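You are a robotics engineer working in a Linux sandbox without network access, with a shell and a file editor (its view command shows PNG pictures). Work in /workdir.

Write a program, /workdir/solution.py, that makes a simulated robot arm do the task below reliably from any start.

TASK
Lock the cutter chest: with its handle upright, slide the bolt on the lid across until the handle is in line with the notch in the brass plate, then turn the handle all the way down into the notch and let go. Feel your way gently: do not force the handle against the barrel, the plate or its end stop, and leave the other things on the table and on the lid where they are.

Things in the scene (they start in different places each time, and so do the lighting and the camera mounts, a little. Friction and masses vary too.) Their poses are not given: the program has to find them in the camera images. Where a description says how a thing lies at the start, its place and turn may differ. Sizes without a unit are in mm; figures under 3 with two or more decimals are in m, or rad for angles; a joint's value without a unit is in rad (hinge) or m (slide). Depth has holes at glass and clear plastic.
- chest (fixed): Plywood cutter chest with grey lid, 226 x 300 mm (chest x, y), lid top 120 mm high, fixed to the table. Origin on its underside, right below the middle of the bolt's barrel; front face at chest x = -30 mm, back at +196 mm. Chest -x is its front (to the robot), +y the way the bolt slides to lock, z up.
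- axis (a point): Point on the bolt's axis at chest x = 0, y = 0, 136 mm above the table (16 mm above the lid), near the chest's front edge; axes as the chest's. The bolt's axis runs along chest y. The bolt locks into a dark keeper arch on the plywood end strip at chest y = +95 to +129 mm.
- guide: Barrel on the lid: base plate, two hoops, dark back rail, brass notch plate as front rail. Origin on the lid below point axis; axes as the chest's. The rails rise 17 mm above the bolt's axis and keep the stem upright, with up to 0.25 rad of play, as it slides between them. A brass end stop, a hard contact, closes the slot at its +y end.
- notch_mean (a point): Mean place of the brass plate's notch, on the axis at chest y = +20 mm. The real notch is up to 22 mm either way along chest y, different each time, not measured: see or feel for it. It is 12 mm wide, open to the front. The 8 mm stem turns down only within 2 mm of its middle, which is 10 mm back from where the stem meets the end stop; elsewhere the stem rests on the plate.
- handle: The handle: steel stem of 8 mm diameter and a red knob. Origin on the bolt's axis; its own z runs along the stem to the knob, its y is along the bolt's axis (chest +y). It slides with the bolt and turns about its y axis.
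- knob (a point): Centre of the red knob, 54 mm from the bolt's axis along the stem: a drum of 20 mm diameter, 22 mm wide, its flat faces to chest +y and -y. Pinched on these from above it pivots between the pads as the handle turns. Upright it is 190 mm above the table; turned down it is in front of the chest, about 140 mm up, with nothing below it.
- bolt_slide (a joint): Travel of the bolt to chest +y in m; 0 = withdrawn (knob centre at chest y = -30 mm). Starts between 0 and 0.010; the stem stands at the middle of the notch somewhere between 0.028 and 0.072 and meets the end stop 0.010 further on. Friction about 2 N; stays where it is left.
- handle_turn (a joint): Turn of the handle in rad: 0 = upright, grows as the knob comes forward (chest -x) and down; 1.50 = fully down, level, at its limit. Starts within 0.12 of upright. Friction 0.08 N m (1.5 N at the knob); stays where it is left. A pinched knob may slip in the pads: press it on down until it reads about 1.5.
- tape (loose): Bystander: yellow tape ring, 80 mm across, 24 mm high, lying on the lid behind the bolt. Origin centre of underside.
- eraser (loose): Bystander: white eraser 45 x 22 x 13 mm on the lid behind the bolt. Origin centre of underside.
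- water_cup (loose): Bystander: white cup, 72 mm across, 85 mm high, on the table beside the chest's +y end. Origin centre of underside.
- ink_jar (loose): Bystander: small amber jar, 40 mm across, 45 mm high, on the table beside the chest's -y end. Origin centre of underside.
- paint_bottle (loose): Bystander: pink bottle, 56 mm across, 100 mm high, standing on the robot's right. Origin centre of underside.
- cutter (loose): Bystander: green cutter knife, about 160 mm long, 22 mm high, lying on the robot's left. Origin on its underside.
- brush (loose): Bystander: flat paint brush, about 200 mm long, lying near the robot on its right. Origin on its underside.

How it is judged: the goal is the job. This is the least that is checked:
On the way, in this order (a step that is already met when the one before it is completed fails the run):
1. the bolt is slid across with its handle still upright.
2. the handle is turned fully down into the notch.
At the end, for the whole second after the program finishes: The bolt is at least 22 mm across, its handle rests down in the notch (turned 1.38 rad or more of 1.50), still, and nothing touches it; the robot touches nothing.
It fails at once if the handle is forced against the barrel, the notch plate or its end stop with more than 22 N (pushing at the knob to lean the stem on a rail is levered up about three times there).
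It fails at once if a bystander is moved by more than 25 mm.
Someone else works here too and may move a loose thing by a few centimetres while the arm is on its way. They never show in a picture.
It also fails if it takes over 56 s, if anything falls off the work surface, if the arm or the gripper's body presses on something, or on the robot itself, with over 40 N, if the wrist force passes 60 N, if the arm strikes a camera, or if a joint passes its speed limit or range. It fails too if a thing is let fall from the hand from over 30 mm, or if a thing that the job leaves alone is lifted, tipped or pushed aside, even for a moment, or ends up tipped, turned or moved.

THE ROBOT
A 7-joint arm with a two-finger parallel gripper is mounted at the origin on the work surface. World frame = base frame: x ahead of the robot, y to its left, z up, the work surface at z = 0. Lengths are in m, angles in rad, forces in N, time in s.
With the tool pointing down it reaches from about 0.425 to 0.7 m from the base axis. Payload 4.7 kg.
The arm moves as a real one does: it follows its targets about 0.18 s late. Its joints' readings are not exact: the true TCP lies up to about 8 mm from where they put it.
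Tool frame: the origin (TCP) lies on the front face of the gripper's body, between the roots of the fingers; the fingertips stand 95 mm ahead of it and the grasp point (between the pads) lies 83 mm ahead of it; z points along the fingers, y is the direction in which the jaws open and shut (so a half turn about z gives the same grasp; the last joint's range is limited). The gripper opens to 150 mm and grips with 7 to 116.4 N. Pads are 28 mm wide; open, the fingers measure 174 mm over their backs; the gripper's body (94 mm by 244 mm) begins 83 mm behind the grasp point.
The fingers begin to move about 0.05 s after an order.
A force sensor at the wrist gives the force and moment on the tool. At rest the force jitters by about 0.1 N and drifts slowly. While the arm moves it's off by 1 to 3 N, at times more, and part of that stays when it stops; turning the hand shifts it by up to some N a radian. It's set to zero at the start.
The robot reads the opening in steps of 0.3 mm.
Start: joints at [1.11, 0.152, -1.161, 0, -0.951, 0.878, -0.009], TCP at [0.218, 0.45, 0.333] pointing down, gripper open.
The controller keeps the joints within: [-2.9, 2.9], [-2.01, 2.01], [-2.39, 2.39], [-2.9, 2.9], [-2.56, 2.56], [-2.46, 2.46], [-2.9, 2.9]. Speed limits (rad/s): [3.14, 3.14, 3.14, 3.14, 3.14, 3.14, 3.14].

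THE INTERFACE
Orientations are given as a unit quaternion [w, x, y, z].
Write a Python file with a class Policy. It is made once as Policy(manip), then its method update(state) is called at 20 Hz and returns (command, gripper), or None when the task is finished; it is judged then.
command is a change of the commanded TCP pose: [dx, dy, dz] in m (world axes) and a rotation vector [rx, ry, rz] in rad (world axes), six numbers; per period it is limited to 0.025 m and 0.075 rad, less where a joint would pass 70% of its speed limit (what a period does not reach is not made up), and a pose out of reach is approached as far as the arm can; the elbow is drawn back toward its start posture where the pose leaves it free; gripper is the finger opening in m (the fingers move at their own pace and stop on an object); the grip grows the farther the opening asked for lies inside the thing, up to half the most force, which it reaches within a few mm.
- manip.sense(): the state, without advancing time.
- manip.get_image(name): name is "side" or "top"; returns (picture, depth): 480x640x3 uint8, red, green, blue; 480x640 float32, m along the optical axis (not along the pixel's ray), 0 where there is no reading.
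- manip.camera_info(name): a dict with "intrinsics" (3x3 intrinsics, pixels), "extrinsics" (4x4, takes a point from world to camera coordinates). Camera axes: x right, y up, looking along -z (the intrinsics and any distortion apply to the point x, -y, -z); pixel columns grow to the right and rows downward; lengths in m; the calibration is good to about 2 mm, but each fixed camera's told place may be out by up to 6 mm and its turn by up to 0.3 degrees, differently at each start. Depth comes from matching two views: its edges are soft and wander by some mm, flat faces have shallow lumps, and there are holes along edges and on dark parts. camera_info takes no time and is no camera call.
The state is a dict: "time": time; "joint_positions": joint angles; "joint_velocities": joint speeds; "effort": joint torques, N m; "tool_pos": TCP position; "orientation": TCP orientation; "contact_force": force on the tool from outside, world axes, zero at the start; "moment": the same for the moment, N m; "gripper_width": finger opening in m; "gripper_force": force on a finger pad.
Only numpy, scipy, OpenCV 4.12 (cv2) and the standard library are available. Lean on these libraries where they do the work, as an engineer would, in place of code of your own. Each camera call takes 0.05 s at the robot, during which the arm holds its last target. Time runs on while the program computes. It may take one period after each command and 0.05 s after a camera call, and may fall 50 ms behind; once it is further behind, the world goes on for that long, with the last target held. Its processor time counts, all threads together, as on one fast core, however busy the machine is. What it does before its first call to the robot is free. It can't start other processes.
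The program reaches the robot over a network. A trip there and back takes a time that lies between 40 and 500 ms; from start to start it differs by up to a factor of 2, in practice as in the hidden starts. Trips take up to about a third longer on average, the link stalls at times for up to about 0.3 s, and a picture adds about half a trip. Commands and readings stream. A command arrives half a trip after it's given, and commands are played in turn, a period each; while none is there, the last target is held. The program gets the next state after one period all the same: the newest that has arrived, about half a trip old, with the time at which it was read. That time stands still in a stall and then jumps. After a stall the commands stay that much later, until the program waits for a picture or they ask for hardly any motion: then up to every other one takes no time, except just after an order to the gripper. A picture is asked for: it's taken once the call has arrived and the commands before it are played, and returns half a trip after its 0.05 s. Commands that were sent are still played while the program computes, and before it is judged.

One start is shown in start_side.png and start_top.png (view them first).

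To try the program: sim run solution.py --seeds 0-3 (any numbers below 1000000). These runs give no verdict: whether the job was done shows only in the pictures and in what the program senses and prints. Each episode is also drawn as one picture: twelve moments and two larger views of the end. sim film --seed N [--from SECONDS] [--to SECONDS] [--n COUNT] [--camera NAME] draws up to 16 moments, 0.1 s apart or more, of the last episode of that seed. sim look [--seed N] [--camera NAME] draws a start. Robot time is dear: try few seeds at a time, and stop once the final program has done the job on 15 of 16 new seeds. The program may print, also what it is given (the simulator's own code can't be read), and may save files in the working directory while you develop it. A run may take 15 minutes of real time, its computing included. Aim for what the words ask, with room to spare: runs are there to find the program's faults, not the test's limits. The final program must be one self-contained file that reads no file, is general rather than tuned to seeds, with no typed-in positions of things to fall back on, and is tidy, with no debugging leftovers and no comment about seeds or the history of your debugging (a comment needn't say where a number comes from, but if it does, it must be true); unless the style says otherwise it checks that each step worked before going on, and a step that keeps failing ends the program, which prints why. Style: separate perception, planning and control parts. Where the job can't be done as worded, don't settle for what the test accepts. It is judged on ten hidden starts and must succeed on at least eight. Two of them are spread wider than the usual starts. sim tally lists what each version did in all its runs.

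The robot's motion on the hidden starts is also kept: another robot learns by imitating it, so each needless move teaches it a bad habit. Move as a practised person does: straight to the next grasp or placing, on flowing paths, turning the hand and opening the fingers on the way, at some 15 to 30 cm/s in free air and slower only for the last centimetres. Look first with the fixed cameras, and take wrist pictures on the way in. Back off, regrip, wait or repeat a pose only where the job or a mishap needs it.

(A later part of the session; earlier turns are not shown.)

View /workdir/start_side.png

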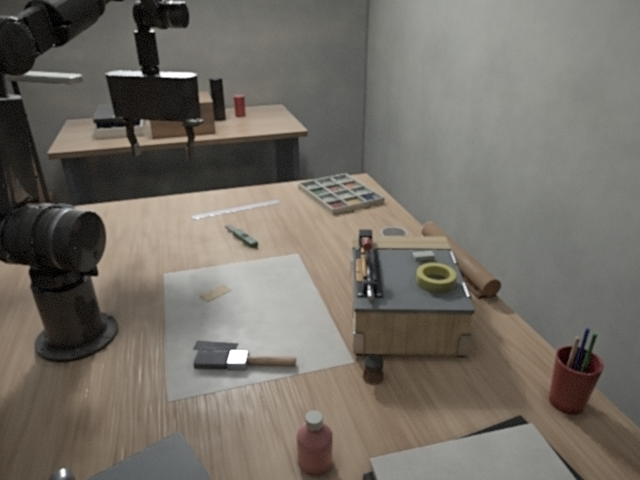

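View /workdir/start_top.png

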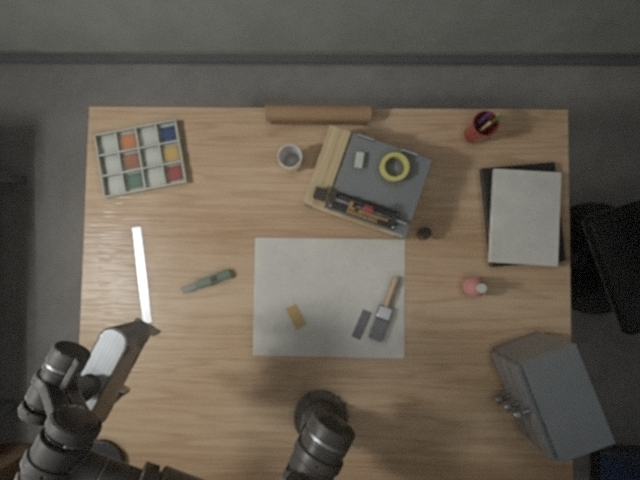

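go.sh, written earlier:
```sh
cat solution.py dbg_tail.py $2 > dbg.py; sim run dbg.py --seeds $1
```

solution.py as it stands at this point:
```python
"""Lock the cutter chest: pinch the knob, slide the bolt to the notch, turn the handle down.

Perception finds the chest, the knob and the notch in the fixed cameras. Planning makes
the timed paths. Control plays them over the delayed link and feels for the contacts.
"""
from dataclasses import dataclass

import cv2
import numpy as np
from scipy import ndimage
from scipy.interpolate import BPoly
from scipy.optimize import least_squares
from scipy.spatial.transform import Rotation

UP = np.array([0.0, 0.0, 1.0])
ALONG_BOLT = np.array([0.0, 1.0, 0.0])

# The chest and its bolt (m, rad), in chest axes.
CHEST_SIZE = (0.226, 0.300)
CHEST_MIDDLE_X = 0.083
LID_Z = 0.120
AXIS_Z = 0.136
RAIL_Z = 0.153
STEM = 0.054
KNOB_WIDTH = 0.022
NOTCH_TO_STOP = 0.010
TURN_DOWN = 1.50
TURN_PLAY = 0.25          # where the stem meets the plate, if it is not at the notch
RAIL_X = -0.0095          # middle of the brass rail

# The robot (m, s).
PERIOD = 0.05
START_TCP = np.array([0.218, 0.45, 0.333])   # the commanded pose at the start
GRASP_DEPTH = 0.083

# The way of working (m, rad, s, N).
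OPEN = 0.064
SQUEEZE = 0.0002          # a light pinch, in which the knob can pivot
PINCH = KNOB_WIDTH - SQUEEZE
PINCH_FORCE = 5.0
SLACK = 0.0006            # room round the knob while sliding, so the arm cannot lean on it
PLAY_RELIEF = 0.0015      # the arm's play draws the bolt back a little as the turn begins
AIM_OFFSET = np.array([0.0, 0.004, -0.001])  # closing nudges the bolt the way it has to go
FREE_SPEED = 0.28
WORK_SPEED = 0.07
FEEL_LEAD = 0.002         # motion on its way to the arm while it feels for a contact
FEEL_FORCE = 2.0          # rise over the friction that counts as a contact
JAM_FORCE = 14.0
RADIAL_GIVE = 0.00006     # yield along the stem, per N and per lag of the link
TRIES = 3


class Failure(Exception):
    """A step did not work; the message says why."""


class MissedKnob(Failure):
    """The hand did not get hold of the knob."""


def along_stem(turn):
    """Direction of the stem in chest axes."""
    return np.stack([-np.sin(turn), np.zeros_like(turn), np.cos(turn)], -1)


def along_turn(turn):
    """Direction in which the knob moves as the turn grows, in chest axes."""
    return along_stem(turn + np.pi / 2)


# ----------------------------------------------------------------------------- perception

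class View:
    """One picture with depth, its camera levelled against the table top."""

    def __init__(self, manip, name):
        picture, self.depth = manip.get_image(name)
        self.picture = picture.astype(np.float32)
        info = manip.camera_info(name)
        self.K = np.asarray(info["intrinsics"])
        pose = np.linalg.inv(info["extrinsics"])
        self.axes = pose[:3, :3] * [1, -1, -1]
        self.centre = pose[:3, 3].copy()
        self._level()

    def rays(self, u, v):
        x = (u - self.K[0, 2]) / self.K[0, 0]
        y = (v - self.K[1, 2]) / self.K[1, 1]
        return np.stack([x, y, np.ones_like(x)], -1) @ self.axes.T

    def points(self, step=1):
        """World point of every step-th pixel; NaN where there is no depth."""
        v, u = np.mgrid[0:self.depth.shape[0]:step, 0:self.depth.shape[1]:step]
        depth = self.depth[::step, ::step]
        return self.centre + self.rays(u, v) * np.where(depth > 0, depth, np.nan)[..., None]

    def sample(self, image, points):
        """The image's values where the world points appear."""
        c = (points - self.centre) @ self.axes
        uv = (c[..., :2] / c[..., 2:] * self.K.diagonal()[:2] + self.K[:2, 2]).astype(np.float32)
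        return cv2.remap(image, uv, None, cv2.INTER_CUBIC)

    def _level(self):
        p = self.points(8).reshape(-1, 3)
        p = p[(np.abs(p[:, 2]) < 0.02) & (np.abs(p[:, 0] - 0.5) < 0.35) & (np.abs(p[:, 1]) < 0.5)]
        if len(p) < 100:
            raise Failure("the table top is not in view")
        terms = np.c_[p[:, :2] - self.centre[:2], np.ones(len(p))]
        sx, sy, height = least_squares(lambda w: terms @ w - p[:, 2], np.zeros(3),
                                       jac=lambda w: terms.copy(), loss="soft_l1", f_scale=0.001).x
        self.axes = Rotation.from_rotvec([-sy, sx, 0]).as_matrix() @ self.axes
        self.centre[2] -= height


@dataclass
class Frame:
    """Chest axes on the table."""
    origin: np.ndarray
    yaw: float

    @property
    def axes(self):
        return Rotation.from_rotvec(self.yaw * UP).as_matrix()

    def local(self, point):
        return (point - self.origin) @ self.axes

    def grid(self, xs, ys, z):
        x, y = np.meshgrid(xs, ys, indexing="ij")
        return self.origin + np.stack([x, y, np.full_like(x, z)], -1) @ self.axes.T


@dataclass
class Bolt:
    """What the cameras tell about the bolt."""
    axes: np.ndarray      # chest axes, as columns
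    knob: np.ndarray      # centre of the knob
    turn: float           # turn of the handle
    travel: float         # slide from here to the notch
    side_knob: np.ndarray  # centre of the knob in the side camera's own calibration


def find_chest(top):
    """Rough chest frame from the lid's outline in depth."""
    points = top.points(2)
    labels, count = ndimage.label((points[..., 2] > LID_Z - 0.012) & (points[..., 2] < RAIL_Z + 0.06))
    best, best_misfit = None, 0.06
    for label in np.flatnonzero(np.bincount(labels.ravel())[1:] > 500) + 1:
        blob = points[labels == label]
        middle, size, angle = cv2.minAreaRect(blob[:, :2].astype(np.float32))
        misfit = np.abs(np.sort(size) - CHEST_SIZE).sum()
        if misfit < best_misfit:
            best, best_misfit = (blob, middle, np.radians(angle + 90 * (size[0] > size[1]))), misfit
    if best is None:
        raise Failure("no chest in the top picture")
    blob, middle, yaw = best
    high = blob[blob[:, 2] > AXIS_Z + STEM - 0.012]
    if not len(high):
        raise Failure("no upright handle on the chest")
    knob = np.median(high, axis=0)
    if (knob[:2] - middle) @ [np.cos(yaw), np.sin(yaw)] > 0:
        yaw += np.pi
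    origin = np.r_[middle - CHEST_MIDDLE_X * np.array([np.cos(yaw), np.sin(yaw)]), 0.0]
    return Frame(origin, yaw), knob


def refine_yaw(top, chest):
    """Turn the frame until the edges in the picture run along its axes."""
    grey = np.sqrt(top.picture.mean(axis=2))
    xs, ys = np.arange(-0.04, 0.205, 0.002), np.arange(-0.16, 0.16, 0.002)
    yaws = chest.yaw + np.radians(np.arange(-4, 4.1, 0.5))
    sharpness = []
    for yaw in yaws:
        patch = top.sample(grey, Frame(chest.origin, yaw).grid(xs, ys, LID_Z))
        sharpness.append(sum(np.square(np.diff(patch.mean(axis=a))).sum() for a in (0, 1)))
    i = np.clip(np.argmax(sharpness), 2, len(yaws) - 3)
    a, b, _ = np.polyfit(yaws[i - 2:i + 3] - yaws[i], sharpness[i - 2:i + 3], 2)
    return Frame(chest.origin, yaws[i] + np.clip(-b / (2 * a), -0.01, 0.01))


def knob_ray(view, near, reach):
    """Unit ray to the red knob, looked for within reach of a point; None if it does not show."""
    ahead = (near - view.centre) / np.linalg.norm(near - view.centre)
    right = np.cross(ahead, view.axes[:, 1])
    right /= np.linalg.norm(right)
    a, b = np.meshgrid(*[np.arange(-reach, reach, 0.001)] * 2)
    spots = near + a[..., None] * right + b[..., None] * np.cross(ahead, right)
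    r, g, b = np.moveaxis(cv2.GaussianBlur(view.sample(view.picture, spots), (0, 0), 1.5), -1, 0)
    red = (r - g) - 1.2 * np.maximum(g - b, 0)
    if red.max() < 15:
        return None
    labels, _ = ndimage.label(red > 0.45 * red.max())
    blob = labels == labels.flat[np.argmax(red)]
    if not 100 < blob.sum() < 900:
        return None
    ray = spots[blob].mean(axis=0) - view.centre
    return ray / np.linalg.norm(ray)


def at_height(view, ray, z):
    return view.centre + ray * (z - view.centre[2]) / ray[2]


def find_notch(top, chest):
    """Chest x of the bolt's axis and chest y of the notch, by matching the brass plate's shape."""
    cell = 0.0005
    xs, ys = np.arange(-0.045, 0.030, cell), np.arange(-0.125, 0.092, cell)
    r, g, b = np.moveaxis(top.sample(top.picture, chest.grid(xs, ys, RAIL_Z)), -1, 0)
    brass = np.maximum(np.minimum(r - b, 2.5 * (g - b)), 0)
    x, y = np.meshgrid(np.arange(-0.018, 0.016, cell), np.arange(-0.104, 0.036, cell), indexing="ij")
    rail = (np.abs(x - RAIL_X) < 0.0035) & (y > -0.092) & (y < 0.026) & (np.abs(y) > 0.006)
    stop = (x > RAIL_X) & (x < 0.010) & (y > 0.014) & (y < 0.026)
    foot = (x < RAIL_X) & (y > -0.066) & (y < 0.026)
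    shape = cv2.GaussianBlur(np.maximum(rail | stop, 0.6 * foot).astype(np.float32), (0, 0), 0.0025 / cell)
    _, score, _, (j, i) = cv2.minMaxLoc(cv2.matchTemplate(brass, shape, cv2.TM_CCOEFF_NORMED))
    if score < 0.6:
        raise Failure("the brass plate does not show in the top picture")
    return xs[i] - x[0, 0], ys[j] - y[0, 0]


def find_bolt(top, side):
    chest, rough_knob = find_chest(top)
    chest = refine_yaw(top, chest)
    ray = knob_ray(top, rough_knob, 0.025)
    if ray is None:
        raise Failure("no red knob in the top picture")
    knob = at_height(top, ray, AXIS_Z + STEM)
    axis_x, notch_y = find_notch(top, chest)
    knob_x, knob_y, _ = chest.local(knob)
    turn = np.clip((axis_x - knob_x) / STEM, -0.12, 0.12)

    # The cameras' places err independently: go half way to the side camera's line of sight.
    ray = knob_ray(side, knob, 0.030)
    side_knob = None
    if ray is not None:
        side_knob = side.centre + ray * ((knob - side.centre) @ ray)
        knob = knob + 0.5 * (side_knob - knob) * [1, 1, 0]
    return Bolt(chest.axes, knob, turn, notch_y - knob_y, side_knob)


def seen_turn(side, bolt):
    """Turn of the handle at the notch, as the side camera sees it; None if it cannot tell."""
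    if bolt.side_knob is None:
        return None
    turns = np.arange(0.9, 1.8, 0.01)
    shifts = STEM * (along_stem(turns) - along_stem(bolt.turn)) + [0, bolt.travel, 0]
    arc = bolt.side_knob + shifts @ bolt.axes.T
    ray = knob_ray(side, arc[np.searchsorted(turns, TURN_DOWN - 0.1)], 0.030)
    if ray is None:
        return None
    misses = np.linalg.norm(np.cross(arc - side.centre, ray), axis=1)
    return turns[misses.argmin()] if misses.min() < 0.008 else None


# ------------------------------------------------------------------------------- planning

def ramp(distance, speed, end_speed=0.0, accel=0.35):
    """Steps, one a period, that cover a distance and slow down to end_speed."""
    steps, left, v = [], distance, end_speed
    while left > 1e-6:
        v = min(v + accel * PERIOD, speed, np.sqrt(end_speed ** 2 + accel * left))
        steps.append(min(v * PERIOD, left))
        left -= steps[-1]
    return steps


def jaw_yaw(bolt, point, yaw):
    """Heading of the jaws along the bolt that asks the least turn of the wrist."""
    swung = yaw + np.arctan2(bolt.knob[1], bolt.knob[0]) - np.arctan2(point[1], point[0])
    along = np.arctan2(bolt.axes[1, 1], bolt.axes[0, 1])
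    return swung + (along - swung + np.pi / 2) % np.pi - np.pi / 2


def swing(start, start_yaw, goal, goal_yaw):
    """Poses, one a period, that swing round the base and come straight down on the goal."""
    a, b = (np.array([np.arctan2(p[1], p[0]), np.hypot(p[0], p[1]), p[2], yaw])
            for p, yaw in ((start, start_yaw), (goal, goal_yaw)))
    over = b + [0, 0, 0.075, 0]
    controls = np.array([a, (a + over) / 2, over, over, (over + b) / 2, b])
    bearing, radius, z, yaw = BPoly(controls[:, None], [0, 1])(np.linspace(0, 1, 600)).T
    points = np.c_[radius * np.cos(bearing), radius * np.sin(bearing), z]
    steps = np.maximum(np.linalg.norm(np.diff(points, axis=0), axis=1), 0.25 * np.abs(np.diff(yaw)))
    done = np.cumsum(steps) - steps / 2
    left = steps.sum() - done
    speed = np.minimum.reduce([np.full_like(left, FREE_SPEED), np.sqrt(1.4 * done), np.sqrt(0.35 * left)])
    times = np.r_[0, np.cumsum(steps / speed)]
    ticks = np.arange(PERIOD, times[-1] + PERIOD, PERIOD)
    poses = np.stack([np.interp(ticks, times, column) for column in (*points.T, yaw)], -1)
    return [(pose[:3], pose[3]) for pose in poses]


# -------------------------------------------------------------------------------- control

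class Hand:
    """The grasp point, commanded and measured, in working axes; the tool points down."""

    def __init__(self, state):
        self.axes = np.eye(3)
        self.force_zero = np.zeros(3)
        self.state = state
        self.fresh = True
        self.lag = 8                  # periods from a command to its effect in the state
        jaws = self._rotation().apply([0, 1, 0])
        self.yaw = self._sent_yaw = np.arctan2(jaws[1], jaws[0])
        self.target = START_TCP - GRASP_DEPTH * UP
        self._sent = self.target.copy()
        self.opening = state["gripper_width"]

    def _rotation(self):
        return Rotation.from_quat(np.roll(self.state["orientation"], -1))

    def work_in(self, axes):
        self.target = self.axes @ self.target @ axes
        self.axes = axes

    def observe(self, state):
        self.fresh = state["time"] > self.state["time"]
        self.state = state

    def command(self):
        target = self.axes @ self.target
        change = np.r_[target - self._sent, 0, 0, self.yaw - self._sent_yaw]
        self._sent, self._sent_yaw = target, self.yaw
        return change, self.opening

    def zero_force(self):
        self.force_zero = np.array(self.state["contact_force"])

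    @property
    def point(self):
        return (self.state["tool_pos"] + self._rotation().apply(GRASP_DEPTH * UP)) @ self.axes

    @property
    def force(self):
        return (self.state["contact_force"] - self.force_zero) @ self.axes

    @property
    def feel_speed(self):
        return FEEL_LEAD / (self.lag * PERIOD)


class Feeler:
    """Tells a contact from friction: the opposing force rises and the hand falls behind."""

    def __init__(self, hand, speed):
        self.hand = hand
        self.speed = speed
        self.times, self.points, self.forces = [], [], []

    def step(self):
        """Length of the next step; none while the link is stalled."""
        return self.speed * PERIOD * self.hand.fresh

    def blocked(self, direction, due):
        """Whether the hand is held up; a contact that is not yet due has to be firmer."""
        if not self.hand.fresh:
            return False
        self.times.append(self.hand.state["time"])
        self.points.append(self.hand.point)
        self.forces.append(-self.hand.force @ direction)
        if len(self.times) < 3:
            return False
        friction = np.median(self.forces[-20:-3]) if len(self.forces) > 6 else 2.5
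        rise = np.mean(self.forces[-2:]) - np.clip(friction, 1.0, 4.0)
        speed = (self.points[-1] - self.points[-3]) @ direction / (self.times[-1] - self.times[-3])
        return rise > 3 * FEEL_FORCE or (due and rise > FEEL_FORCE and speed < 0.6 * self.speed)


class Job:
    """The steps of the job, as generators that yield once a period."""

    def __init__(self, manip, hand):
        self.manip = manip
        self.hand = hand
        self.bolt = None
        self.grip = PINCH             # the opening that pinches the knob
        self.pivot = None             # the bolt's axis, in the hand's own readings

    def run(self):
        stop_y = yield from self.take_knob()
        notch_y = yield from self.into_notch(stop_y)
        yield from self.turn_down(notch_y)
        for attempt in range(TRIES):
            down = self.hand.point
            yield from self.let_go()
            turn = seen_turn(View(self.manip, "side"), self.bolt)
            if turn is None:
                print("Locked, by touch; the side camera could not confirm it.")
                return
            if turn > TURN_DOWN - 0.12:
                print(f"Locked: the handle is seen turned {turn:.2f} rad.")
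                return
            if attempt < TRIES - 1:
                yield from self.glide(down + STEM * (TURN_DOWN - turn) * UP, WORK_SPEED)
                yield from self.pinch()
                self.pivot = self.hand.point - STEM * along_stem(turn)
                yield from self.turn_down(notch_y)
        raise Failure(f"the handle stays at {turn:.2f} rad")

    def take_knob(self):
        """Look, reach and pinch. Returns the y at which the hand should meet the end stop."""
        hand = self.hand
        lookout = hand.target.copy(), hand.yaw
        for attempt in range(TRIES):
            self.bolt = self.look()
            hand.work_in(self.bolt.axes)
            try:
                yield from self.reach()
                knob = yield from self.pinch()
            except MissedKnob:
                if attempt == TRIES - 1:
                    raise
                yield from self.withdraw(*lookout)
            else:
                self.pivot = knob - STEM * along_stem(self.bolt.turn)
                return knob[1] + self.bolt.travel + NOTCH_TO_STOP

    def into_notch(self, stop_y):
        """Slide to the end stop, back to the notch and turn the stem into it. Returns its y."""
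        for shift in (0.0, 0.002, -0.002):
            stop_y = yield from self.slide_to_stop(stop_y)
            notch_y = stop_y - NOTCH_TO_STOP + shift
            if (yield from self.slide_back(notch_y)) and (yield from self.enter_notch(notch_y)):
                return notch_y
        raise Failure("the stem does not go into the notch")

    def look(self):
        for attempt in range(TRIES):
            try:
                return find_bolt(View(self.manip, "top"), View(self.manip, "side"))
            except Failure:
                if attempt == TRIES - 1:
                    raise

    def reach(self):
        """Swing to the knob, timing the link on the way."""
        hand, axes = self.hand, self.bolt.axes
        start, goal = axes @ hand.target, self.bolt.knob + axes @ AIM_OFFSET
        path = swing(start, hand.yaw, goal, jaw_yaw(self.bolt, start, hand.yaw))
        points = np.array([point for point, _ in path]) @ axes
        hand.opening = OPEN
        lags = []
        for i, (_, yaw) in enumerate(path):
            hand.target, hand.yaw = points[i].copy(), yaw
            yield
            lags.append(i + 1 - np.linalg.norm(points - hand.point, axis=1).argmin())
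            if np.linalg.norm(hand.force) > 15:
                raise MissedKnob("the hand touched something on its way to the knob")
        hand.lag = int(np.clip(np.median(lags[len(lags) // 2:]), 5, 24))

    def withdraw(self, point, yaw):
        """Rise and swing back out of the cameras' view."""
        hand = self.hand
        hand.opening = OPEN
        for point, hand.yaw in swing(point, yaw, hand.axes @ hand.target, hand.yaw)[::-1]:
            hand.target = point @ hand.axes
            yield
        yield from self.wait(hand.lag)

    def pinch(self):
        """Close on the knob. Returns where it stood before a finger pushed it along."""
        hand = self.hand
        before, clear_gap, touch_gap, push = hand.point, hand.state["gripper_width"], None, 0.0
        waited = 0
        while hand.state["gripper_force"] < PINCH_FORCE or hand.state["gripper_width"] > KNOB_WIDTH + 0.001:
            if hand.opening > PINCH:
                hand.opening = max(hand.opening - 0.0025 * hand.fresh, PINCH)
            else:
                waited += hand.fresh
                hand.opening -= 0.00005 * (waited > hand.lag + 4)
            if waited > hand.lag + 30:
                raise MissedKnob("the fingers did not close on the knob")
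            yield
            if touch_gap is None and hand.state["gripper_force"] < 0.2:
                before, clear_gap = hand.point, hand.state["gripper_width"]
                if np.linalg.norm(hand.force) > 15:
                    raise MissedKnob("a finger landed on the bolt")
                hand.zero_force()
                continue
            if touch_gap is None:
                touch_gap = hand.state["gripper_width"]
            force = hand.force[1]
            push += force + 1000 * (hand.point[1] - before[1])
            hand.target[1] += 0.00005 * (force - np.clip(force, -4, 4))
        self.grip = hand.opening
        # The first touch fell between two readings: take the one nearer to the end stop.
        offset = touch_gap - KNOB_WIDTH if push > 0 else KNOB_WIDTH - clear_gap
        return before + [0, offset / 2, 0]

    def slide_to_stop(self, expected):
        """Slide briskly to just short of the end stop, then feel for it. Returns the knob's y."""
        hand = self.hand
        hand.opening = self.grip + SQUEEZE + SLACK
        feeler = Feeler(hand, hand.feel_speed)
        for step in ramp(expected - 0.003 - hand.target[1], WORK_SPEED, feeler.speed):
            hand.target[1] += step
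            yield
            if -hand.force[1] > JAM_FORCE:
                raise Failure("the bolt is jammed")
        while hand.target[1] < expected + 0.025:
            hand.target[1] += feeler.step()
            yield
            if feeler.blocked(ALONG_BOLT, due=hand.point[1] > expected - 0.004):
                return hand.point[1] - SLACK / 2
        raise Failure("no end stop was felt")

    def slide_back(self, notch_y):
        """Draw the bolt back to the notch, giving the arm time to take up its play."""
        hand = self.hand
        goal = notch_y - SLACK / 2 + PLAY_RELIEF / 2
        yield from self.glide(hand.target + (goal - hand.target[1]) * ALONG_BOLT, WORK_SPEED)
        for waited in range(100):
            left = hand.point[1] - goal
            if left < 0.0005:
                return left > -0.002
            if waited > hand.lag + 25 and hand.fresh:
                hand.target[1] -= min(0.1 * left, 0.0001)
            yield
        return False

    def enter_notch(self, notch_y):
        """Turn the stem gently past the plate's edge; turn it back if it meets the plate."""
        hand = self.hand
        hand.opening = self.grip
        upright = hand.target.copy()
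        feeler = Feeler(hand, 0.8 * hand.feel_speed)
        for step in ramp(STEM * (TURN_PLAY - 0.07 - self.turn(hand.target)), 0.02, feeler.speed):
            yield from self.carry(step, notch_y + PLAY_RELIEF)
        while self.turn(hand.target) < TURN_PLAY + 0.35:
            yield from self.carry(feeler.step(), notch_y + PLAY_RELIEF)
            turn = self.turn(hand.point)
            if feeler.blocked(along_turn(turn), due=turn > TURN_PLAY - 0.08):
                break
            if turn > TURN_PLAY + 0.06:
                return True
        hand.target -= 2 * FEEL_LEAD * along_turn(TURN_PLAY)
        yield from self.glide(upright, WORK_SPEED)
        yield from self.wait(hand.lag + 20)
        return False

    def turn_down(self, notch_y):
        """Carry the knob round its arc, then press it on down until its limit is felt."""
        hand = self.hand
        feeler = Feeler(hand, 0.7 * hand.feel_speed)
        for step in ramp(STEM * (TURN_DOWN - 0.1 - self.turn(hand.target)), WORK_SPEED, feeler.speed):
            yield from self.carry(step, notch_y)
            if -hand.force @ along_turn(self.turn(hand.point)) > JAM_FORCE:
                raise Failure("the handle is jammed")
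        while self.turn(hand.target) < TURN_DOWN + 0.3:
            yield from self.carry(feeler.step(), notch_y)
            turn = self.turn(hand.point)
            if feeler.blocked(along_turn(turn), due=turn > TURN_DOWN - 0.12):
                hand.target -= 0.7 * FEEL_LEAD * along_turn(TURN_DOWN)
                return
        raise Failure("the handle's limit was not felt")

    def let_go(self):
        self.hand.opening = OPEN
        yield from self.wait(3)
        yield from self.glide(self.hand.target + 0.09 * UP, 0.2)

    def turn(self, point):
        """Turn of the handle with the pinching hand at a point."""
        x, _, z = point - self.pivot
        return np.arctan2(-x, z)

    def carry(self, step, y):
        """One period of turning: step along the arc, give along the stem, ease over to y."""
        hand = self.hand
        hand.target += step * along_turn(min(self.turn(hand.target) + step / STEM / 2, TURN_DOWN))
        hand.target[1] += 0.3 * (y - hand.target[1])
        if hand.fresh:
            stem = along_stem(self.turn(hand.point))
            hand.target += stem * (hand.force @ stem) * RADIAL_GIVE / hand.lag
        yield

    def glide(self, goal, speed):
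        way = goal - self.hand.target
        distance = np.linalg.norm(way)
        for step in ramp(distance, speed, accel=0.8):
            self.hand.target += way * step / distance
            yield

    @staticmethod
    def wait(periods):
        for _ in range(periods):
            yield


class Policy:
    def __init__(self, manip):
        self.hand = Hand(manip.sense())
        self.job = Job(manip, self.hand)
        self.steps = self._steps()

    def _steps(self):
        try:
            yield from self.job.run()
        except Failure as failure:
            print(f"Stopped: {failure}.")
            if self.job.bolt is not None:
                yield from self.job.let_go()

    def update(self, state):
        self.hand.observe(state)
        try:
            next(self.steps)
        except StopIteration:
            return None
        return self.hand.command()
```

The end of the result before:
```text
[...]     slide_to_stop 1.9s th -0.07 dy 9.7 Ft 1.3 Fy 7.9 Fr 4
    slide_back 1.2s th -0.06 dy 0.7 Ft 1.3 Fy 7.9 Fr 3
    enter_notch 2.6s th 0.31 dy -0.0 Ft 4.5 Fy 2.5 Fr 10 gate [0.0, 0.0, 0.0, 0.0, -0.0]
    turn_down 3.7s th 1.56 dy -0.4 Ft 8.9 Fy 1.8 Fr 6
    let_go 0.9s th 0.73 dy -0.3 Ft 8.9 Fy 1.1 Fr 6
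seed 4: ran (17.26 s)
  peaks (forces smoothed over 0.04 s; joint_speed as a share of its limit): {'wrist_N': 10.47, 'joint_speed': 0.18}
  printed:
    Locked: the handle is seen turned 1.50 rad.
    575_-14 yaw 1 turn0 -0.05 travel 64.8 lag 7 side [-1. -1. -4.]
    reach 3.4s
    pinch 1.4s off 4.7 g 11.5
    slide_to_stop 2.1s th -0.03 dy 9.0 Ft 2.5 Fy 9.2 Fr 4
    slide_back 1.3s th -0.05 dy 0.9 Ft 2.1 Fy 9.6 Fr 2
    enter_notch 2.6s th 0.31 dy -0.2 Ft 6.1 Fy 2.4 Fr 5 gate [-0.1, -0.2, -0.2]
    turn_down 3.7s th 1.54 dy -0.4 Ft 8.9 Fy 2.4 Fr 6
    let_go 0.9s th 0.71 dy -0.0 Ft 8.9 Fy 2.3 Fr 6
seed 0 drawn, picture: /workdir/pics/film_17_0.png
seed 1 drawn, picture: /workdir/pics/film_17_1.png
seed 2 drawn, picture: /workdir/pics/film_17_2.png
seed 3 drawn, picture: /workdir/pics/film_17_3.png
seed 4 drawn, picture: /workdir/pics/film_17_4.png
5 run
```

```bash
cd /workdir; python plot.py logs/r_575_-14.pkl 65; cp pics/plot.png pics/plot1.png
cat > f1.py <<'E'
_sb=Job.slide_to_stop
_n=[0]
def _f(s,e):
    y=yield from _sb(s,e)
    _n[0]+=1
    return y-(.006 if _n[0]==1 else 0)
Job.slide_to_stop=_f
E
sh go.sh 2 f1.py; python plot.py logs/r_569_5.pkl 100
```

View /workdir/pics/plot1.png

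View /workdir/pics/plot.png

```text
seed 2: ran (20.56 s)
  peaks (forces smoothed over 0.04 s; joint_speed as a share of its limit): {'wrist_N': 10.86, 'joint_speed': 0.17}
  printed:
    Locked: the handle is seen turned 1.44 rad.
    569_5 yaw -1 turn0 0.01 travel 49.9 lag 6 side [-4.  1. -3.]
    reach 3.2s
    pinch 1.1s off 3.2 g 2.0
    slide_to_stop 1.9s th 0.03 dy 10.2 Ft 2.1 Fy 8.5 Fr 3
    slide_back 1.2s th -0.02 dy -5.2 Ft 2.3 Fy 8.5 Fr 3
    enter_notch 2.9s th 0.16 dy -6.3 Ft 6.1 Fy 2.5 Fr 7 gate []
    slide_to_stop 2.2s th 0.01 dy 10.3 Ft 2.4 Fy 8.3 Fr 7
    slide_back 1.3s th -0.01 dy 2.9 Ft 2.3 Fy 8.3 Fr 2
    enter_notch 2.1s th 0.31 dy 1.6 Ft 3.1 Fy 2.8 Fr 3 gate [1.7, 1.6, 1.6, 1.6, 1.6]
    turn_down 1.6s th 1.42 dy 1.5 Ft 10.7 Fy 2.5 Fr 5
    let_go 0.9s th 0.75 dy 5.9 Ft 10.7 Fy 2.0 Fr 4
seed 2 drawn, picture: /workdir/pics/film_18_2.png
1 run
```

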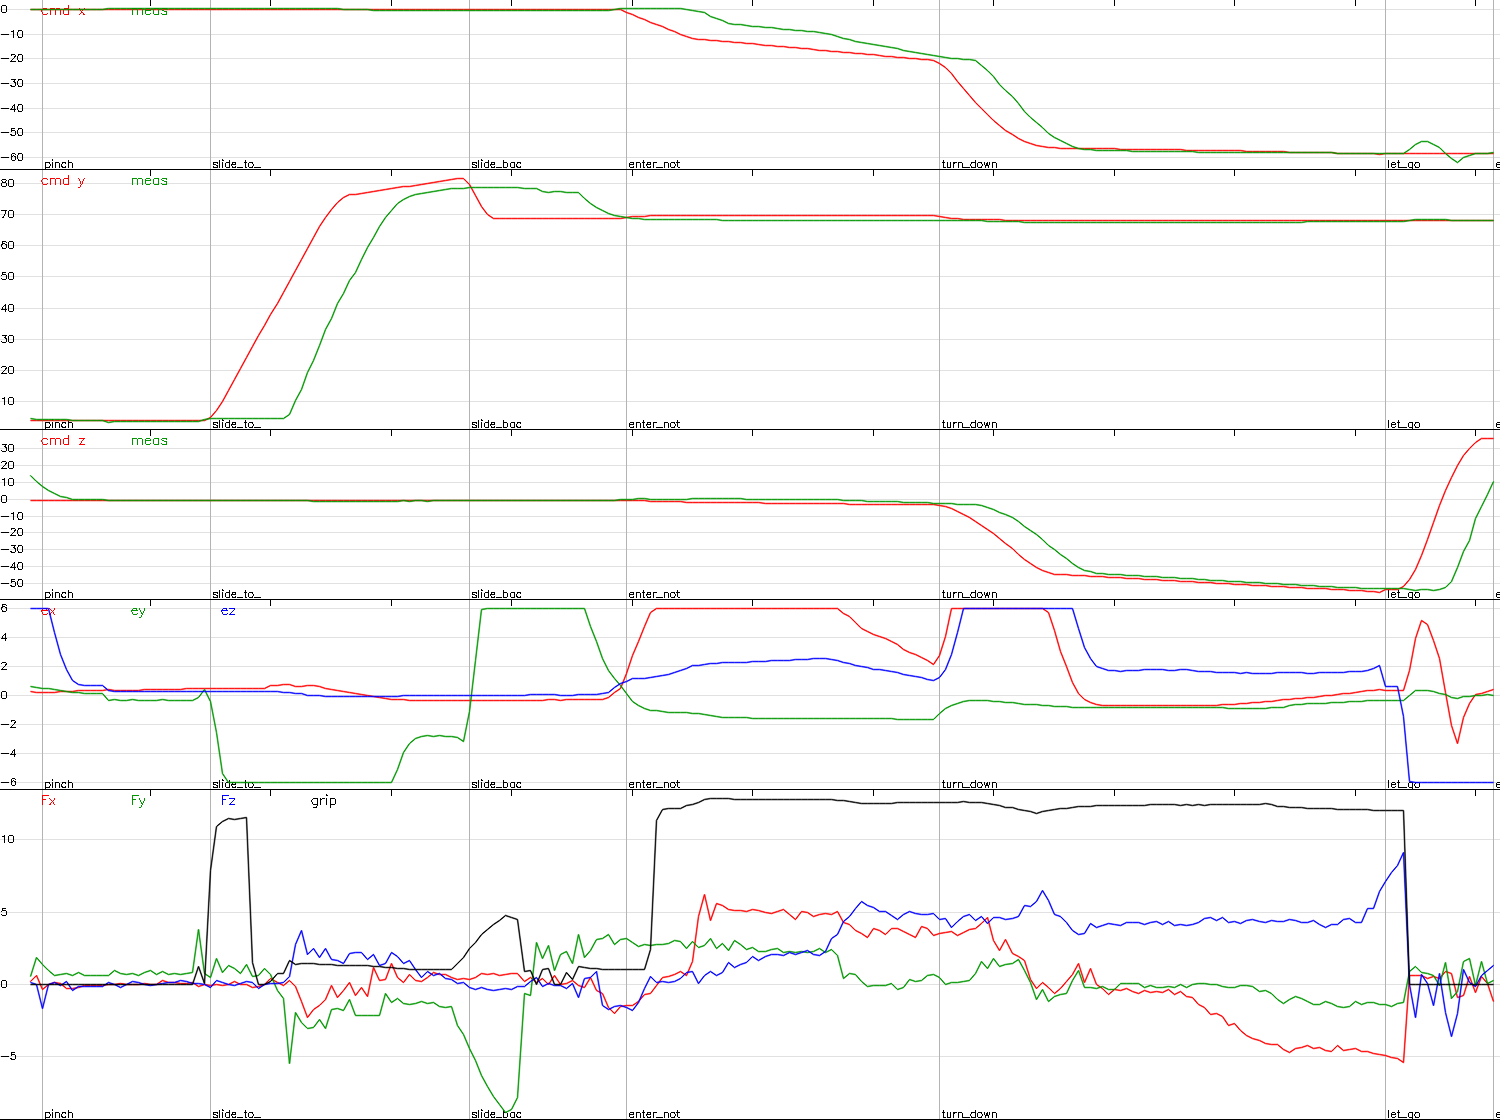

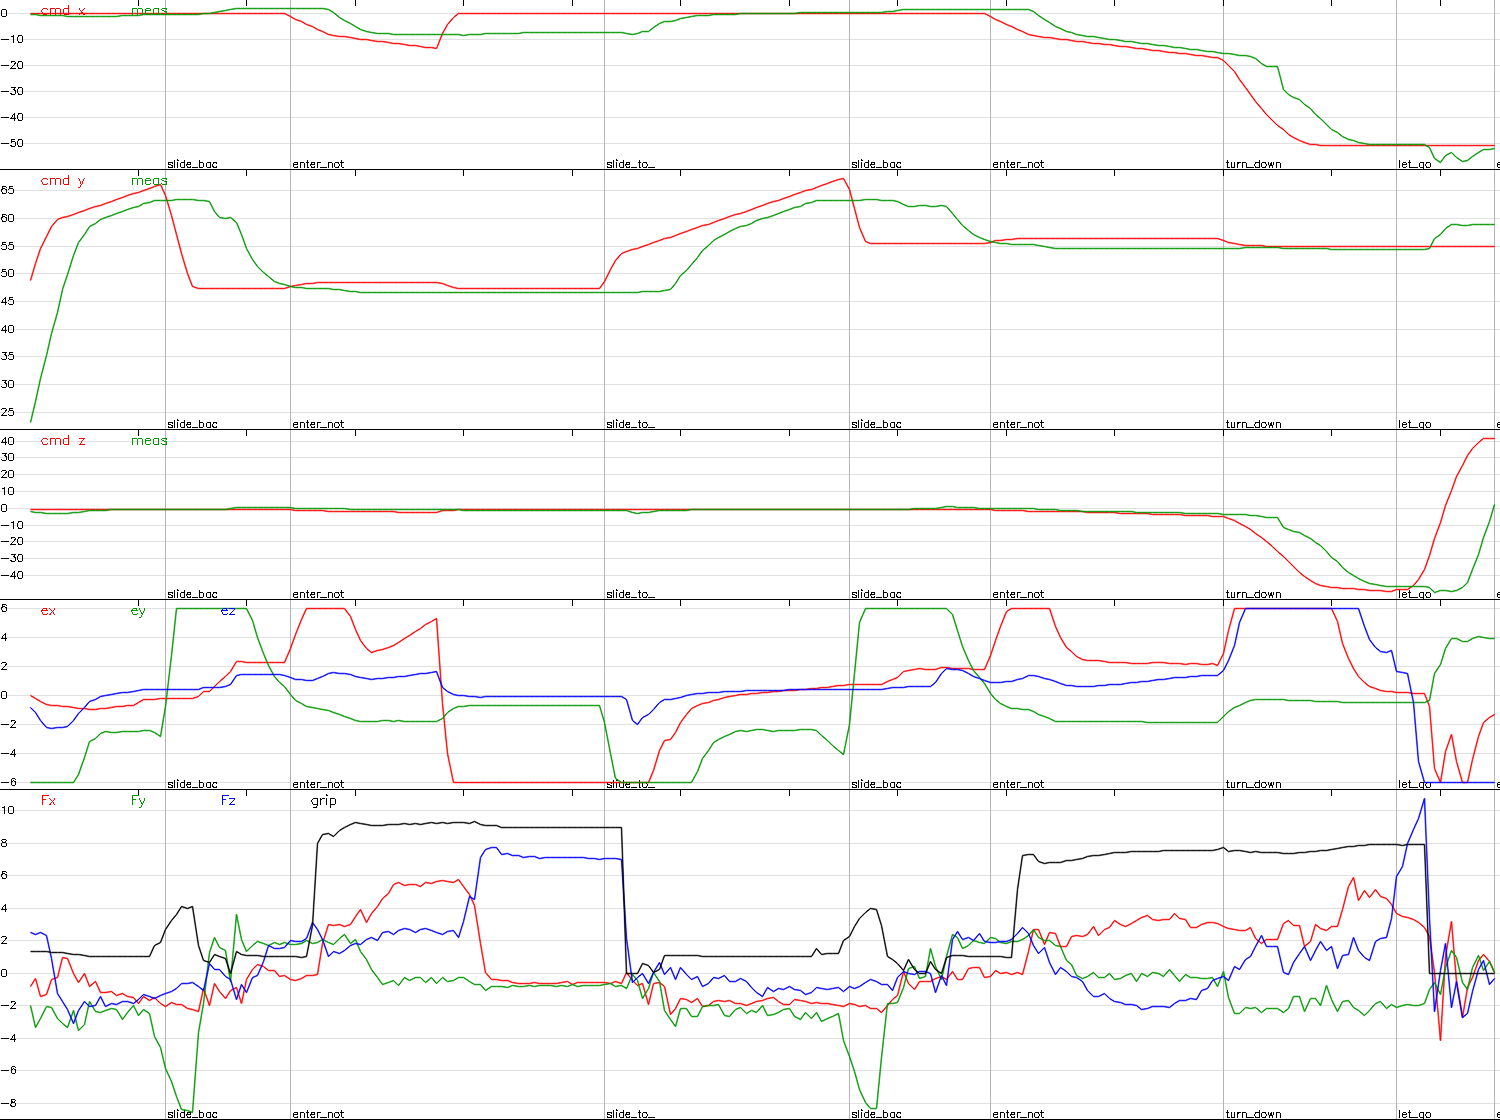

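```bash
cd /workdir; python - <<'E'
s=open('solution.py').read()
def cut(a,b,new):
    global s
    i=s.index(a);j=s.index(b,i);s=s[:i]+new+s[j:]
def rep(a,b):
    global s
    assert a in s,a
    s=s.replace(a,b)
rep("TURN_PLAY = 0.25          # where the stem meets the plate, if it is not at the notch","TURN_PLAY = 0.25          # away from the notch the stem meets the plate by this turn")
rep("labels, count = ndimage","labels, _ = ndimage")
rep('''    red = (r - g) - 1.2 * np.maximum(g - b, 0)
''','''    own_depth = (near - view.centre) @ view.axes[:, 2]
    close = cv2.dilate((np.abs(view.depth - own_depth) < 0.05).astype(np.float32), np.ones((9, 9)))
    red = ((r - g) - 1.2 * np.maximum(g - b, 0)) * (view.sample(close, spots) > 0.5)
''')
rep('''    a, b = np.meshgrid(*[np.arange(-reach, reach, 0.001)] * 2)
    spots = near + a[..., None] * right + b[..., None] * np.cross(ahead, right)
''','''    u, v = np.meshgrid(*[np.arange(-reach, reach, 0.001)] * 2)
    spots = near + u[..., None] * right + v[..., None] * np.cross(ahead, right)
''')
rep("    if ray is not None:\n        side_knob","    if ray is not None and np.linalg.norm(np.cross(knob - side.centre, ray)) < 0.022:\n        side_knob")
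rep("in the side camera's own calibration","as the side camera places it, or None")
rep('''    def zero_force(self):
        self.force_zero = np.array(self.state["contact_force"])

''','')
cut("        before, clear_gap, touch_gap, push","        self.grip = hand.opening",'''        clear, before = hand.state, hand.point      # the last reading with both pads free
        touch_gap, push, waited = None, 0.0, 0
        while hand.state["gripper_force"] < PINCH_FORCE or hand.state["gripper_width"] > KNOB_WIDTH + 0.001:
            if hand.opening > PINCH:
                hand.opening = max(hand.opening - CLOSE_SPEED * PERIOD * hand.fresh, PINCH)
            elif hand.fresh:
                waited += 1
                if waited > hand.lag + 35:
                    raise MissedKnob("the fingers did not close on the knob")
                if waited > hand.lag + 12:
                    hand.opening -= SQUEEZE / 5
            yield
            if abs(hand.force[2]) > JAM_FORCE:
                raise MissedKnob("a finger landed on the bolt")
            if touch_gap is None:
                if hand.state["gripper_force"] < 0.2:
                    clear, before = hand.state, hand.point
                    continue
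                touch_gap = hand.state["gripper_width"]
                hand.force_zero = np.array(clear["contact_force"])
            # Both the force and the arm's give (in mm) tell which finger touched first.
            force = hand.force[1]
            push += force + 1000 * (hand.point[1] - before[1])
            hand.target[1] += GIVE * (force - np.clip(force, -4, 4))
''')
rep('''        # The first touch fell between two readings: take the one nearer to the end stop.
        offset = touch_gap - KNOB_WIDTH if push > 0 else KNOB_WIDTH - clear_gap
''','''        # The touch fell between two readings: take the one that makes the slide shorter.
        offset = touch_gap - KNOB_WIDTH if push > 0 else KNOB_WIDTH - clear["gripper_width"]
''')
rep("RADIAL_GIVE = 0.00006     # yield along the stem, per N and per lag of the link","GIVE = 0.00006            # yielding to an unwanted force, m per N")
rep("RADIAL_GIVE","GIVE")
rep("WORK_SPEED = 0.07\n","WORK_SPEED = 0.07\nCLOSE_SPEED = 0.05\n")
rep("np.linalg.norm(hand.force) > 15","np.linalg.norm(hand.force) > JAM_FORCE")
rep("        upright = hand.target.copy()\n","")
rep("TURN_PLAY - 0.07 - self","TURN_PLAY - 0.08 - self")
rep("due=turn > TURN_PLAY - 0.08","due=turn > TURN_PLAY - 0.15")
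rep("if turn > TURN_PLAY + 0.06","if turn > TURN_PLAY + 0.04")
cut("        hand.target -= 2 * FEEL_LEAD","        return False\n\n    def turn_down",'''        for step in ramp(STEM * self.turn(hand.target), WORK_SPEED, 0.03):
            yield from self.carry(-step, notch_y)
        for _ in range(hand.lag + 50):
            if self.turn(hand.point) < 0.03:
                break
            yield from self.carry(0.0, notch_y)
''')
rep("if turn > TURN_DOWN - 0.12:\n                print","if turn > TURN_DOWN - 0.14:\n                print")
open('solution.py','w').write(s)
E
cat > f2.py <<'E'
_lk=Job.look;_k=[0]
def _l(s):
    b=_lk(s);_k[0]+=1
    if _k[0]==1: b.knob=b.knob-.035*b.axes[:,0]
    return b
Job.look=_l
_td=Job.turn_down;_m=[0]
def _t(s,y):
    _m[0]+=1
    if _m[0]>1:
        yield from _td(s,y);return
    for step in ramp(STEM*(1.2-s.turn(s.hand.target)),WORK_SPEED): yield from s.carry(step,y)
    yield from s.wait(10)
Job.turn_down=_t
E
cat f1.py >> f2.py; sh go.sh 5 f2.py
```

```text
seed 5: ran (37.72 s)
  peaks (forces smoothed over 0.04 s; joint_speed as a share of its limit): {'wrist_N': 17.94, 'joint_speed': 0.18}
  printed:
    Stopped: the fingers did not close on the knob.
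    570_-44 yaw 2 turn0 -0.08 travel 46.2 lag 6 side [-5.  2.  3.]
    reach 3.4s
    pinch 2.9s
    withdraw 3.7s
    reach 3.4s
    pinch 1.1s off 3.6 g 12.9
    slide_to_stop 1.8s th -0.07 dy 9.6 Ft 1.9 Fy 9.0 Fr 3
    slide_back 1.2s th -0.08 dy -5.1 Ft 1.3 Fy 9.1 Fr 2
    enter_notch 5.1s th 0.14 dy -6.0 Ft 6.4 Fy 2.1 Fr 7 gate []
    slide_to_stop 2.1s th -0.00 dy 10.2 Ft 5.3 Fy 8.3 Fr 2
    slide_back 1.2s th -0.01 dy 2.8 Ft 1.6 Fy 8.3 Fr 5
    enter_notch 2.2s th 0.30 dy 1.7 Ft 4.4 Fy 2.4 Fr 18 gate [2.2, 2.1, 1.9, 1.8]
    _t 1.4s th 1.15 dy 1.1 Ft 5.0 Fy 1.8 Fr 6
    let_go 0.9s th 0.54 dy 1.6 Ft 4.7 Fy 1.8 Fr 6
    run 1.2s th 0.77 dy 1.5 Ft 1.8 Fy 1.2 Fr 2
    pinch 3.0s th 0.92 dy 1.1 Ft 0.7 Fy 1.0 Fr 1
    let_go 0.9s th 0.45 dy 0.7 Ft 2.7 Fy 1.3 Fr 3
seed 5 drawn, picture: /workdir/pics/film_19_5.png
1 run
```

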